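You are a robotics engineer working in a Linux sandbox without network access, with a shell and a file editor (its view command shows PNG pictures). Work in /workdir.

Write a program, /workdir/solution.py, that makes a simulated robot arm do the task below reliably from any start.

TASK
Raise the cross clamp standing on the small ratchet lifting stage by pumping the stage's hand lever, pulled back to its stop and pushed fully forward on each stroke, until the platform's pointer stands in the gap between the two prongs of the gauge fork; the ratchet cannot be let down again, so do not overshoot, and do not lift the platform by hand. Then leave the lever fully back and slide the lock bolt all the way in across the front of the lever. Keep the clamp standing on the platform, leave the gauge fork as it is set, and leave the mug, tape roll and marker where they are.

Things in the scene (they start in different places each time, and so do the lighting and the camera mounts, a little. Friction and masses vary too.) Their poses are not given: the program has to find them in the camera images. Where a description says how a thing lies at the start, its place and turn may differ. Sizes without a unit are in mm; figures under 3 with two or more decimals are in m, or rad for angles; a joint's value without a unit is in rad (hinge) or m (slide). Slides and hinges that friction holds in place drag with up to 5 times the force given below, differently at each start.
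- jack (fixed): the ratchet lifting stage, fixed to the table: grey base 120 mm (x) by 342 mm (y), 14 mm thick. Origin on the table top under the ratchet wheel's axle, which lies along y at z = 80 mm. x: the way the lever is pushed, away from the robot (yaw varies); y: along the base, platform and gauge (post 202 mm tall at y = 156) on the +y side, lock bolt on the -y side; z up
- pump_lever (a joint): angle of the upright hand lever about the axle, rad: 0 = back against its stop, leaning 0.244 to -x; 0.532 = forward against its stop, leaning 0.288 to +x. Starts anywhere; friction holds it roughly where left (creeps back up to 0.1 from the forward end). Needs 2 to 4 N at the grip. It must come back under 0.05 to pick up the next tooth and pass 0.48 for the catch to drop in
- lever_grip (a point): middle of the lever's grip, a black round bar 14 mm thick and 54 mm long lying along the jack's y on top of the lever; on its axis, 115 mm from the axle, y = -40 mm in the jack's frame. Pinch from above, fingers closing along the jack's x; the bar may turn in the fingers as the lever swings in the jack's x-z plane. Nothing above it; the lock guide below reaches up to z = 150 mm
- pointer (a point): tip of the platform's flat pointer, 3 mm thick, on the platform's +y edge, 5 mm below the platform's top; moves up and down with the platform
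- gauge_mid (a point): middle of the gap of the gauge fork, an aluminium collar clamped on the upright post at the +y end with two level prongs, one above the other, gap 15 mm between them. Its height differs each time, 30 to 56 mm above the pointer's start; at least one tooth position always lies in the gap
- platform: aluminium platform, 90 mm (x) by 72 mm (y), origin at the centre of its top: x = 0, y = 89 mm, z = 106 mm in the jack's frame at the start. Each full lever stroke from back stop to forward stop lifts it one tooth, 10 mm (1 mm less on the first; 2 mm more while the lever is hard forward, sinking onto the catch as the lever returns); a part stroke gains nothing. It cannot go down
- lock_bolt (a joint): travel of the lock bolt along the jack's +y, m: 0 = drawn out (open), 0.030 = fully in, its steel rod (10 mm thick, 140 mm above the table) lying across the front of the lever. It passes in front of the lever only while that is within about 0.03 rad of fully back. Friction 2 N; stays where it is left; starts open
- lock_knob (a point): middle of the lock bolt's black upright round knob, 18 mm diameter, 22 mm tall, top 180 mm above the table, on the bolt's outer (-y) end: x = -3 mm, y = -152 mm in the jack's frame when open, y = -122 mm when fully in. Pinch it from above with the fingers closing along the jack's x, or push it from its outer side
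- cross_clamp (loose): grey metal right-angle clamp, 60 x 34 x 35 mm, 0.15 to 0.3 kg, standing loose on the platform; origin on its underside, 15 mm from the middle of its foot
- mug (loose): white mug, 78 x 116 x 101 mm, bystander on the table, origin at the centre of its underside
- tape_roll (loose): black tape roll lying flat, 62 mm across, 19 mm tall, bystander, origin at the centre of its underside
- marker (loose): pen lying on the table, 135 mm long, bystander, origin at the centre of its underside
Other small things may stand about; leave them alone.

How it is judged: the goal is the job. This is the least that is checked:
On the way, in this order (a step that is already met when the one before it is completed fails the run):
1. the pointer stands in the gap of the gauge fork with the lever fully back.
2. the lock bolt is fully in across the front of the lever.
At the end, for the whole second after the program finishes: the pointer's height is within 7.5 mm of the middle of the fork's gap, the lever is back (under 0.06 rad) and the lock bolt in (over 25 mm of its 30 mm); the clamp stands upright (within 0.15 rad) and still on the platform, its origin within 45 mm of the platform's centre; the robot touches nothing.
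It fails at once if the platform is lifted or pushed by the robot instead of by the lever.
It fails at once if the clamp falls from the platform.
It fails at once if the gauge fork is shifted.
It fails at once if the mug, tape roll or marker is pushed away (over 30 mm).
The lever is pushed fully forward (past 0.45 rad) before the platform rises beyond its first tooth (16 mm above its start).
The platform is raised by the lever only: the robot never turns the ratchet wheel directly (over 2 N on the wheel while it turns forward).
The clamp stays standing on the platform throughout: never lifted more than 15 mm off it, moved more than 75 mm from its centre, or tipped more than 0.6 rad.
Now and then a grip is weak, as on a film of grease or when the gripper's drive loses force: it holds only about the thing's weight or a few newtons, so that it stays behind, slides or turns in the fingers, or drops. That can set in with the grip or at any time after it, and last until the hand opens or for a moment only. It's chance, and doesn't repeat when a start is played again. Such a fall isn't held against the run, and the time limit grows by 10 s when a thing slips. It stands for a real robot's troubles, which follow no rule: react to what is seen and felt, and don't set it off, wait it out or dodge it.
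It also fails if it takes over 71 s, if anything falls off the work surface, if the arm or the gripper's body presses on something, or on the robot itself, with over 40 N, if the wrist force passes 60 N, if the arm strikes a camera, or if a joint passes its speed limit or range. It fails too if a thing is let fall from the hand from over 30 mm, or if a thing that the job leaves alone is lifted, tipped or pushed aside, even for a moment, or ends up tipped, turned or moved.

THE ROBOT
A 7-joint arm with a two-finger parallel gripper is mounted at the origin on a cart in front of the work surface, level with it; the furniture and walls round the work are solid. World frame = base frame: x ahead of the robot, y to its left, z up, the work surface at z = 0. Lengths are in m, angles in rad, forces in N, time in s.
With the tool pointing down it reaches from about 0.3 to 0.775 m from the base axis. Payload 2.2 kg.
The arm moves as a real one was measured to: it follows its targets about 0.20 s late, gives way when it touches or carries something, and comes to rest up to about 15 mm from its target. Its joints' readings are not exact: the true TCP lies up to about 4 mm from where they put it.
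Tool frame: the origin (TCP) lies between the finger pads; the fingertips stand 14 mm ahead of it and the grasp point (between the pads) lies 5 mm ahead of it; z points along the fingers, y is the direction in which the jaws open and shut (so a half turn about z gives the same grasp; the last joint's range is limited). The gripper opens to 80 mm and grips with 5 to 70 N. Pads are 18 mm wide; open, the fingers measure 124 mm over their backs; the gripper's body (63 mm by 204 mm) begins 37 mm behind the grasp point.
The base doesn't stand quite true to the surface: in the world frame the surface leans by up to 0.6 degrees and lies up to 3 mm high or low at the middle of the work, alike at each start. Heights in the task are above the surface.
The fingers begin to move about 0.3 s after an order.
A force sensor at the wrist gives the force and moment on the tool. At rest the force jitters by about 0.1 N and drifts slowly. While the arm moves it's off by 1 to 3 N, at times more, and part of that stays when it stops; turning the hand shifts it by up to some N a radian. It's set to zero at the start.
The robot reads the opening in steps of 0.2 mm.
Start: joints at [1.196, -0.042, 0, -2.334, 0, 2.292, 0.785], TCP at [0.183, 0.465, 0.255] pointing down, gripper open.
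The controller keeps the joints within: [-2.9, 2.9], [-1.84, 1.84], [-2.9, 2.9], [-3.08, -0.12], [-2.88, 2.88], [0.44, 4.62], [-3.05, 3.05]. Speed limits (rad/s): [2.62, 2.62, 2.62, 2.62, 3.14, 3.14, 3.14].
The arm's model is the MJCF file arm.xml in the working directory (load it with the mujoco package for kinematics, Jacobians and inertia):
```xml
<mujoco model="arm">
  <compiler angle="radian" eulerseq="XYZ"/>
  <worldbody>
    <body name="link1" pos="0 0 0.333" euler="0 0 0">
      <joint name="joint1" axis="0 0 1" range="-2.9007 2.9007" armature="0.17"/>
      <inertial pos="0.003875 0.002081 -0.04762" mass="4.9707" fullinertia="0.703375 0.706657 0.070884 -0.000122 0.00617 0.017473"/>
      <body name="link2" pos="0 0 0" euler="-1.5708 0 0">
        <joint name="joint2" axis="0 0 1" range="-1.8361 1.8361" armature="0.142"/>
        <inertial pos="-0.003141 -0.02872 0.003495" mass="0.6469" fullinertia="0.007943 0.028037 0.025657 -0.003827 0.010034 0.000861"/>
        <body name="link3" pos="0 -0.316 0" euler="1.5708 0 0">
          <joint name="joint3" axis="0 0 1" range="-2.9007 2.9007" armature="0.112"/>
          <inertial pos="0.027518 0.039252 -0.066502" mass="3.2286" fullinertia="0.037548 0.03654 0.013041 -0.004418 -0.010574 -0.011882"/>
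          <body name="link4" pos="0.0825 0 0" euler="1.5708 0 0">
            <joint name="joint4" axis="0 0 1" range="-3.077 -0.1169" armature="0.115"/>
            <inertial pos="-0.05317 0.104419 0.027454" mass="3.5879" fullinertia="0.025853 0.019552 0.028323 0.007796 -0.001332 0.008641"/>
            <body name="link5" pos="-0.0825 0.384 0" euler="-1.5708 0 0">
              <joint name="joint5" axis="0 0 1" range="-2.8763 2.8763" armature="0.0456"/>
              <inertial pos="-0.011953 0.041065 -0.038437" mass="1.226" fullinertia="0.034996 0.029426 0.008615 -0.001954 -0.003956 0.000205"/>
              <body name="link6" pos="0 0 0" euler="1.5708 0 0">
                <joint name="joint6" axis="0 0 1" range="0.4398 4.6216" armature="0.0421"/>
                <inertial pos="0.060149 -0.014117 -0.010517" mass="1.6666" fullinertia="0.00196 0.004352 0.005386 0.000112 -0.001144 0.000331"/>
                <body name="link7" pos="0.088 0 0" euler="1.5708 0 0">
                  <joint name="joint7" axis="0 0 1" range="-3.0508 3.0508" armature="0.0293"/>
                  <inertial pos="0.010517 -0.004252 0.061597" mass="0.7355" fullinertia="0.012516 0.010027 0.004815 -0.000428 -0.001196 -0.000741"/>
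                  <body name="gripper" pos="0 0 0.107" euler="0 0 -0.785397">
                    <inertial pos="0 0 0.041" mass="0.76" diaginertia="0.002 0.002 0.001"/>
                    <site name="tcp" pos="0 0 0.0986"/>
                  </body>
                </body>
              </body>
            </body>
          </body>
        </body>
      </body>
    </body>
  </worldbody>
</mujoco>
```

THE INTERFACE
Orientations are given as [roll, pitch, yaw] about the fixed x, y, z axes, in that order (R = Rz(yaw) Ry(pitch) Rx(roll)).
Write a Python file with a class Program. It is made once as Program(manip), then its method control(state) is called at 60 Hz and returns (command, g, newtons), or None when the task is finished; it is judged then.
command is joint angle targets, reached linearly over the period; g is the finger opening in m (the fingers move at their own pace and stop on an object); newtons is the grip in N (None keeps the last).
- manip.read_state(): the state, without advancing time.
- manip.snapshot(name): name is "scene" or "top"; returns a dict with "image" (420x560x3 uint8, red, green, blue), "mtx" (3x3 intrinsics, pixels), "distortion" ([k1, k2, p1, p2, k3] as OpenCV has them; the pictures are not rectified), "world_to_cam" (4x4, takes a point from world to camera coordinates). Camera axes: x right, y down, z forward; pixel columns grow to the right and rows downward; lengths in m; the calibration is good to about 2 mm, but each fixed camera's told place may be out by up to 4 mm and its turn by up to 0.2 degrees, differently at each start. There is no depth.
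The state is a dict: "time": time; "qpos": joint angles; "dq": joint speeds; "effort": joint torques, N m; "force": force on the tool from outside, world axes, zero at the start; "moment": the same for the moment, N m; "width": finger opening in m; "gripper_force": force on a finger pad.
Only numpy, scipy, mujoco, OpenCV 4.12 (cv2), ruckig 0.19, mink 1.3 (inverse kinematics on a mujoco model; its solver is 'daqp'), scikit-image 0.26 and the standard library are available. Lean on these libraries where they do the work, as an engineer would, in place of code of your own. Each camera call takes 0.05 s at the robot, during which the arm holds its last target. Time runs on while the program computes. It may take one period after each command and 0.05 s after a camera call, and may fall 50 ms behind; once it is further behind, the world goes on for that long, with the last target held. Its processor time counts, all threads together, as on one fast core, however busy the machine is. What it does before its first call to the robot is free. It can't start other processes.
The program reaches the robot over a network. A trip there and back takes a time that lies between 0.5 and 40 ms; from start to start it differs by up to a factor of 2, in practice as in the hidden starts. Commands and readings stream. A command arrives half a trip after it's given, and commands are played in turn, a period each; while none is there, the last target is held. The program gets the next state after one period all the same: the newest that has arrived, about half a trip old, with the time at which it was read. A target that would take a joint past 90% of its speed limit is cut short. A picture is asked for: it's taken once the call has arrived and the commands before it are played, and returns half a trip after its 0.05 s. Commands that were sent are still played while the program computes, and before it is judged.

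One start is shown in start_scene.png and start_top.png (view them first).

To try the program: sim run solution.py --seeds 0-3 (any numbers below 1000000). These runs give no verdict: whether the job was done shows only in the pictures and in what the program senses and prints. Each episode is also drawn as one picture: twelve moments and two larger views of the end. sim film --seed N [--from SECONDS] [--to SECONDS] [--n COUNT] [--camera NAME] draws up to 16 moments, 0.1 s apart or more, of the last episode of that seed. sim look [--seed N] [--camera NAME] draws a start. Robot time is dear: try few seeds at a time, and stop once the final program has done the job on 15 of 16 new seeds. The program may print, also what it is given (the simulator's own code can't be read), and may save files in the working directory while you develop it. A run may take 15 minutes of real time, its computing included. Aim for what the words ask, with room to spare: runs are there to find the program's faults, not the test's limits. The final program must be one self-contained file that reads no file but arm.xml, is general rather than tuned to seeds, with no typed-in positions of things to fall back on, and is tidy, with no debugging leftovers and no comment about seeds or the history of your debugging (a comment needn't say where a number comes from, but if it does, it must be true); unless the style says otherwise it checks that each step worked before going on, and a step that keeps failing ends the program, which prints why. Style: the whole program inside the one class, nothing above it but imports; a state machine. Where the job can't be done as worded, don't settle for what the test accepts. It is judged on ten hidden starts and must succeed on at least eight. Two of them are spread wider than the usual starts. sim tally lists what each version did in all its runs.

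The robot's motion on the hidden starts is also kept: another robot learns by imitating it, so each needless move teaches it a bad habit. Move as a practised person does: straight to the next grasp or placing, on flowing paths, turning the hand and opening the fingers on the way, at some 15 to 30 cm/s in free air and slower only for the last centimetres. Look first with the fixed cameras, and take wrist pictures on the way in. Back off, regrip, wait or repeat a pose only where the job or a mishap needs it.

View /workdir/start_scene.png

View /workdir/start_top.png

```bash
cd /workdir; ls -la; sim --help; sim run --help; sim look --help; sim film --help; nproc; python -V
```

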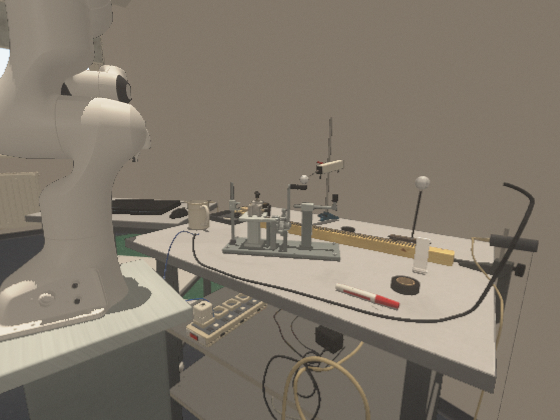

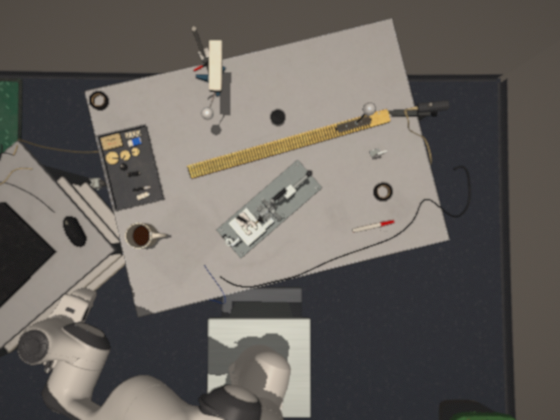

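```text
total 576
drwxr-xr-x  3 agent agent   4096 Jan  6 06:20 .
drwxr-xr-x 23 root  root    4096 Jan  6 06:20 ..
-rw-r--r--  1 agent agent   2538 Jan  1  1970 arm.xml
drwxr-xr-x  2 agent agent   4096 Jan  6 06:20 pics
-rw-r--r--  1 agent agent 315495 Jan  1  1970 start_scene.png
-rw-r--r--  1 agent agent 253275 Jan  1  1970 start_top.png
usage: sim [-h] {run,look,film,tally} ...

positional arguments:
  {run,look,film,tally}

options:
  -h, --help            show this help message and exit
usage: sim run [-h] [--seeds SEEDS] [--film] program

positional arguments:
  program

options:
  -h, --help     show this help message and exit
  --seeds SEEDS
  --film
usage: sim look [-h] [--seed SEED] [--camera CAMERA]

options:
  -h, --help       show this help message and exit
  --seed SEED
  --camera CAMERA
usage: sim film [-h] [--seed SEED] [--from START] [--to STOP] [--n N]
                [--camera CAMERA]

options:
  -h, --help       show this help message and exit
  --seed SEED
  --from START
  --to STOP
  --n N
  --camera CAMERA
4
Python 3.13.15
```

```bash
cd /workdir; mkdir -p dev data; ls pics; sim tally; sim look --seed 1; sim look --seed 1 --camera scene; ls pics
cat > dev/grab.py <<'E'
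import numpy as np, pickle, time, os
class Program:
    def __init__(s, m):
        s.m=m
        d={'state':m.read_state()}
        for n in ('scene','top'):
            d[n]=m.snapshot(n)
        d['scene2']=m.snapshot('scene'); d['top2']=m.snapshot('top')
        print(d['state'])
        for n in ('scene','top'):
            print({k:v for k,v in d[n].items() if k!='image'})
        i=0
        while os.path.exists(f'data/g{i}.pkl'): i+=1
        pickle.dump(d,open(f'data/g{i}.pkl','wb'))
        print('saved',i, os.getcwd())
    def control(s,st):
        return None
E
sim run dev/grab.py --seeds 0-1; ls data pics
```

```text
no runs yet
picture: /workdir/pics/look_1.png
picture: /workdir/pics/look_2.png
look_1.png
look_2.png
seed 0: ran (1.61 s)
  peaks (forces smoothed over 0.04 s; joint_speed as a share of its limit): {'wrist_N': 0.03, 'joint_speed': 0.0}
  printed:
    {'time': 0.0, 'qpos': array([ 1.19589793e+00, -4.24188661e-02, -3.60531691e-04, -2.33393852e+00,
            2.36518734e-08,  2.29233023e+00,  7.85403051e-01]), 'dq': array([-0.00272085, -0.00149868, -0.0024478 , -0.00096037,  0.0009831 ,
            0.0043403 ,  0.00041535]), 'effort': array([ 2.59832286e-01, -2.67053901e+01,  2.70376353e-01,  2.06689810e+01,
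            4.62817396e-01,  2.25973605e+00, -2.56773550e-03]), 'force': array([0., 0., 0.]), 'moment': array([-0.00257037, -0.00166261, -0.00386624]), 'gripper_force': 0.0, 'width': 0.080605}
    {'mtx': array([[293.67576326,   0.        , 281.79705361],
           [  0.        , 293.67576326, 209.69220707],
           [  0.        ,   0.        ,   1.        ]]), 'distortion': array([0.00280723, 0.        , 0.        , 0.        , 0.        ]), 'world_to_cam': array([[ 0.75360799, -0.65692549, -0.02288892, -0.3942779 ],
           [-0.15243681, -0.14078747, -0.97823408,  0.20112327],
           [ 0.63940443,  0.74069413, -0.20623819,  0.58433857],
           [ 0.        ,  0.        ,  0.        ,  1.        ]])}
    {'mtx': array([[523.12053603,   0.        , 274.26248568],
           [  0.        , 523.12053603, 202.21523633],
           [  0.        ,   0.        ,   1.        ]]), 'distortion': array([0.06263435, 0.        , 0.        , 0.        , 0.        ]), 'world_to_cam': array([[ 0.0040926 , -0.99998625,  0.00327978, -0.01624496],
           [-0.99802676, -0.00429004, -0.06264332,  0.51976902],
           [ 0.06265653, -0.00301693, -0.99803059,  1.61811798],
           [ 0.        ,  0.        ,  0.        ,  1.        ]])}
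    saved 1 /workdir
seed 1: ran (1.6 s)
  peaks (forces smoothed over 0.04 s; joint_speed as a share of its limit): {'wrist_N': 0.03, 'joint_speed': 0.0}
  printed:
    {'time': 0.0, 'qpos': array([ 1.19589997e+00, -4.24170040e-02, -3.63365292e-04, -2.33394054e+00,
            5.97625662e-07,  2.29233560e+00,  7.85399035e-01]), 'dq': array([-0.00232039, -0.00048165,  0.002777  ,  0.00140874,  0.00132686,
            0.00226159,  0.00119993]), 'effort': array([ 2.62118702e-01, -2.66883770e+01,  2.78555172e-01,  2.06892332e+01,
            4.77972453e-01,  2.26627027e+00, -2.83411495e-03]), 'force': array([0., 0., 0.]), 'moment': array([ 0.00381524, -0.0087291 ,  0.00258259]), 'gripper_force': 0.0, 'width': 0.080605}
    {'mtx': array([[293.67576326,   0.        , 281.79705361],
           [  0.        , 293.67576326, 209.69220707],
           [  0.        ,   0.        ,   1.        ]]), 'distortion': array([0.00280723, 0.        , 0.        , 0.        , 0.        ]), 'world_to_cam': array([[ 0.74999255, -0.66143221,  0.00431255, -0.40551017],
           [-0.13802789, -0.16287838, -0.97694367,  0.19630489],
           [ 0.64688444,  0.73210522, -0.21345367,  0.55928984],
           [ 0.        ,  0.        ,  0.        ,  1.        ]])}
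    {'mtx': array([[523.12053603,   0.        , 274.26248568],
           [  0.        , 523.12053603, 202.21523633],
           [  0.        ,   0.        ,   1.        ]]), 'distortion': array([0.06263435, 0.        , 0.        , 0.        , 0.        ]), 'world_to_cam': array([[-0.01944072, -0.99978272,  0.00752184, -0.02479133],
           [-0.99896558,  0.01911441, -0.04126032,  0.48751695],
           [ 0.04110758, -0.00831619, -0.99912012,  1.62581683],
           [ 0.        ,  0.        ,  0.        ,  1.        ]])}
    saved 0 /workdir
2 run
data:
g0.pkl
g1.pkl

pics:
look_1.png
look_2.png
```

View /workdir/pics/look_1.png

View /workdir/pics/look_2.png

```bash
cd /workdir; cat > dev/zoom.py <<'E'
import pickle,cv2,numpy as np
rows=[]
for i in (1,0):
    d=pickle.load(open(f'data/g{i}.pkl','rb'))
    a=d['scene']['image'][160:280,190:390]; b=d['top']['image'][140:290,180:340]
    a=cv2.resize(a,None,fx=5,fy=5,interpolation=cv2.INTER_CUBIC); b=cv2.resize(b,None,fx=4,fy=4,interpolation=cv2.INTER_CUBIC)
    rows.append(np.hstack([a,b]))
    print(np.std(d['scene']['image'].astype(float)-d['scene2']['image']),np.std(d['top']['image'].astype(float)-d['top2']['image']))
cv2.imwrite('pics/z.png',np.vstack(rows)[:,:,::-1])
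E
python dev/zoom.py; sim look --seed 1 --camera foo
```

View /workdir/pics/z.png

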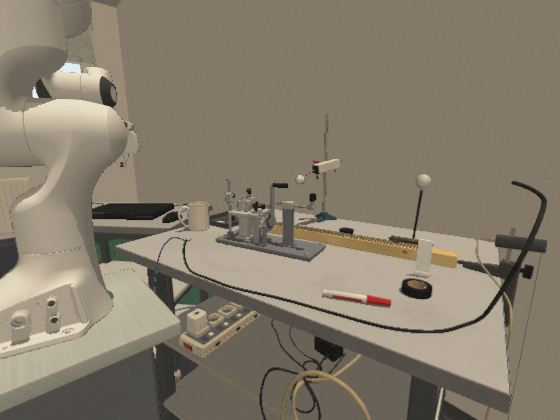

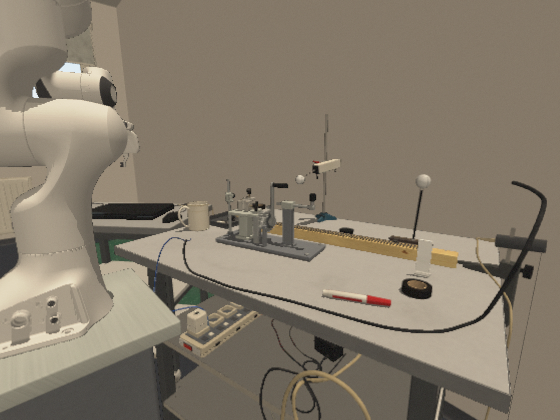

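```text
1.7002146229721702 0.7566269727957733
1.7659045714308705 0.7750400593594451
refused: cameras: scene, top
```

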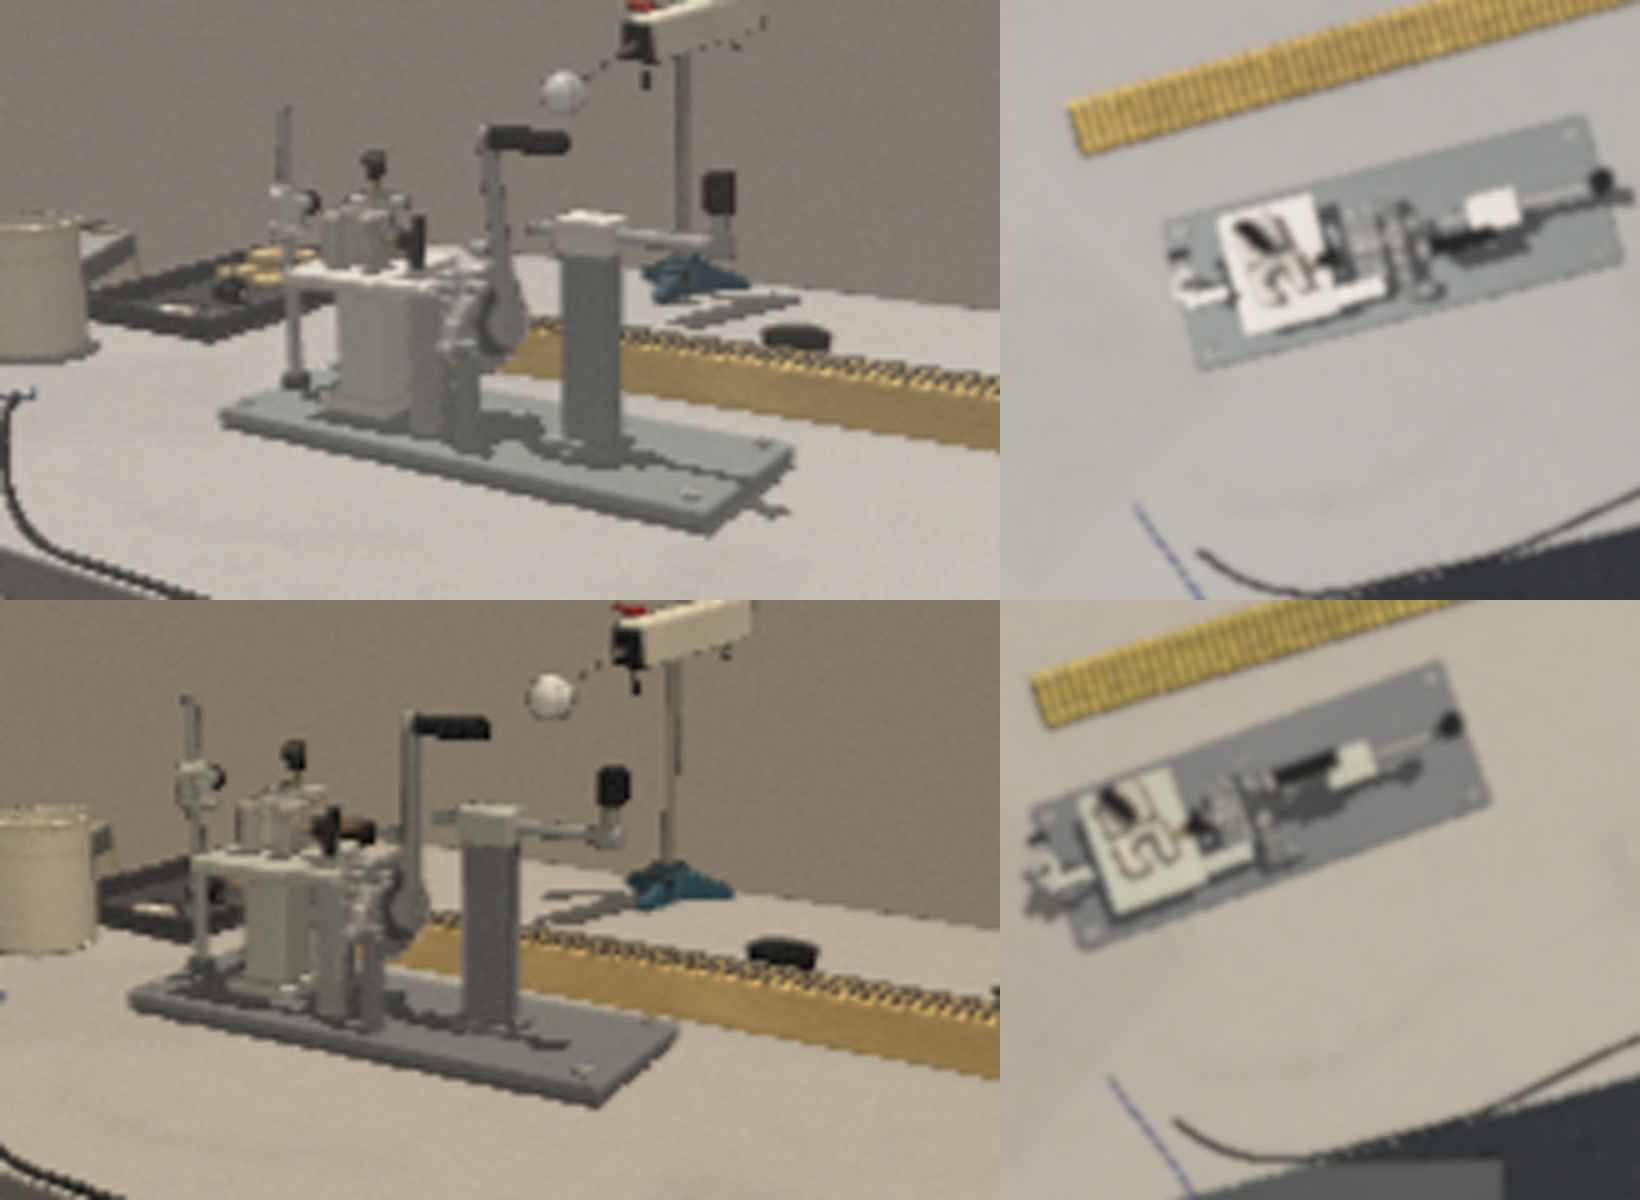

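```bash
cd /workdir; rm data/*; cat > dev/grab.py <<'E'
import numpy as np, pickle, time, os
class Program:
    def __init__(s, m):
        d={}
        for n in ('scene','top'):
            d[n]=m.snapshot(n)
        d['scene2']=m.snapshot('scene')
        key=int(abs(d['scene']['world_to_cam'][0,3])*1e8)
        pickle.dump(d,open(f'data/k{key}.pkl','wb'))
        print('key',key)
    def control(s,st):
        return None
E
time sim run dev/grab.py --seeds 0-23 > dev/grab.log; python - <<'E'
import re,os
t=open('dev/grab.log').read()
for s,k in re.findall(r'seed (\d+):.*?key (\d+)',t,re.S):
    os.rename(f'data/k{k}.pkl',f'data/s{s}.pkl')
E
ls data pics; head -20 dev/grab.log; sim film --seed 0 --n 1; sim film --seed 0 --n 1 --camera foo
```

```text
data:
s0.pkl
s1.pkl
s10.pkl
s11.pkl
s12.pkl
s13.pkl
s14.pkl
s15.pkl
s16.pkl
s17.pkl
s18.pkl
s19.pkl
s2.pkl
s20.pkl
s21.pkl
s22.pkl
s23.pkl
s3.pkl
s4.pkl
s5.pkl
s6.pkl
s7.pkl
s8.pkl
s9.pkl

pics:
look_1.png
look_2.png
z.png
seed 0: ran (1.52 s)
  peaks (forces smoothed over 0.04 s; joint_speed as a share of its limit): {'wrist_N': 0.03, 'joint_speed': 0.0}
  printed:
    key 39427789
seed 1: ran (1.52 s)
  peaks (forces smoothed over 0.04 s; joint_speed as a share of its limit): {'wrist_N': 0.03, 'joint_speed': 0.0}
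  printed:
    key 40551016
seed 2: ran (1.53 s)
  peaks (forces smoothed over 0.04 s; joint_speed as a share of its limit): {'wrist_N': 0.03, 'joint_speed': 0.0}
  printed:
    key 40453361
seed 3: ran (1.5 s)
  peaks (forces smoothed over 0.04 s; joint_speed as a share of its limit): {'wrist_N': 0.03, 'joint_speed': 0.0}
  printed:
    key 39646609
seed 4: ran (1.53 s)
  peaks (forces smoothed over 0.04 s; joint_speed as a share of its limit): {'wrist_N': 0.03, 'joint_speed': 0.0}
  printed:
    key 40521601
picture: /workdir/pics/part_0_0.png

real	0m35.473s
user	0m0.026s
sys	0m0.004s
refused: cameras: scene, top
```

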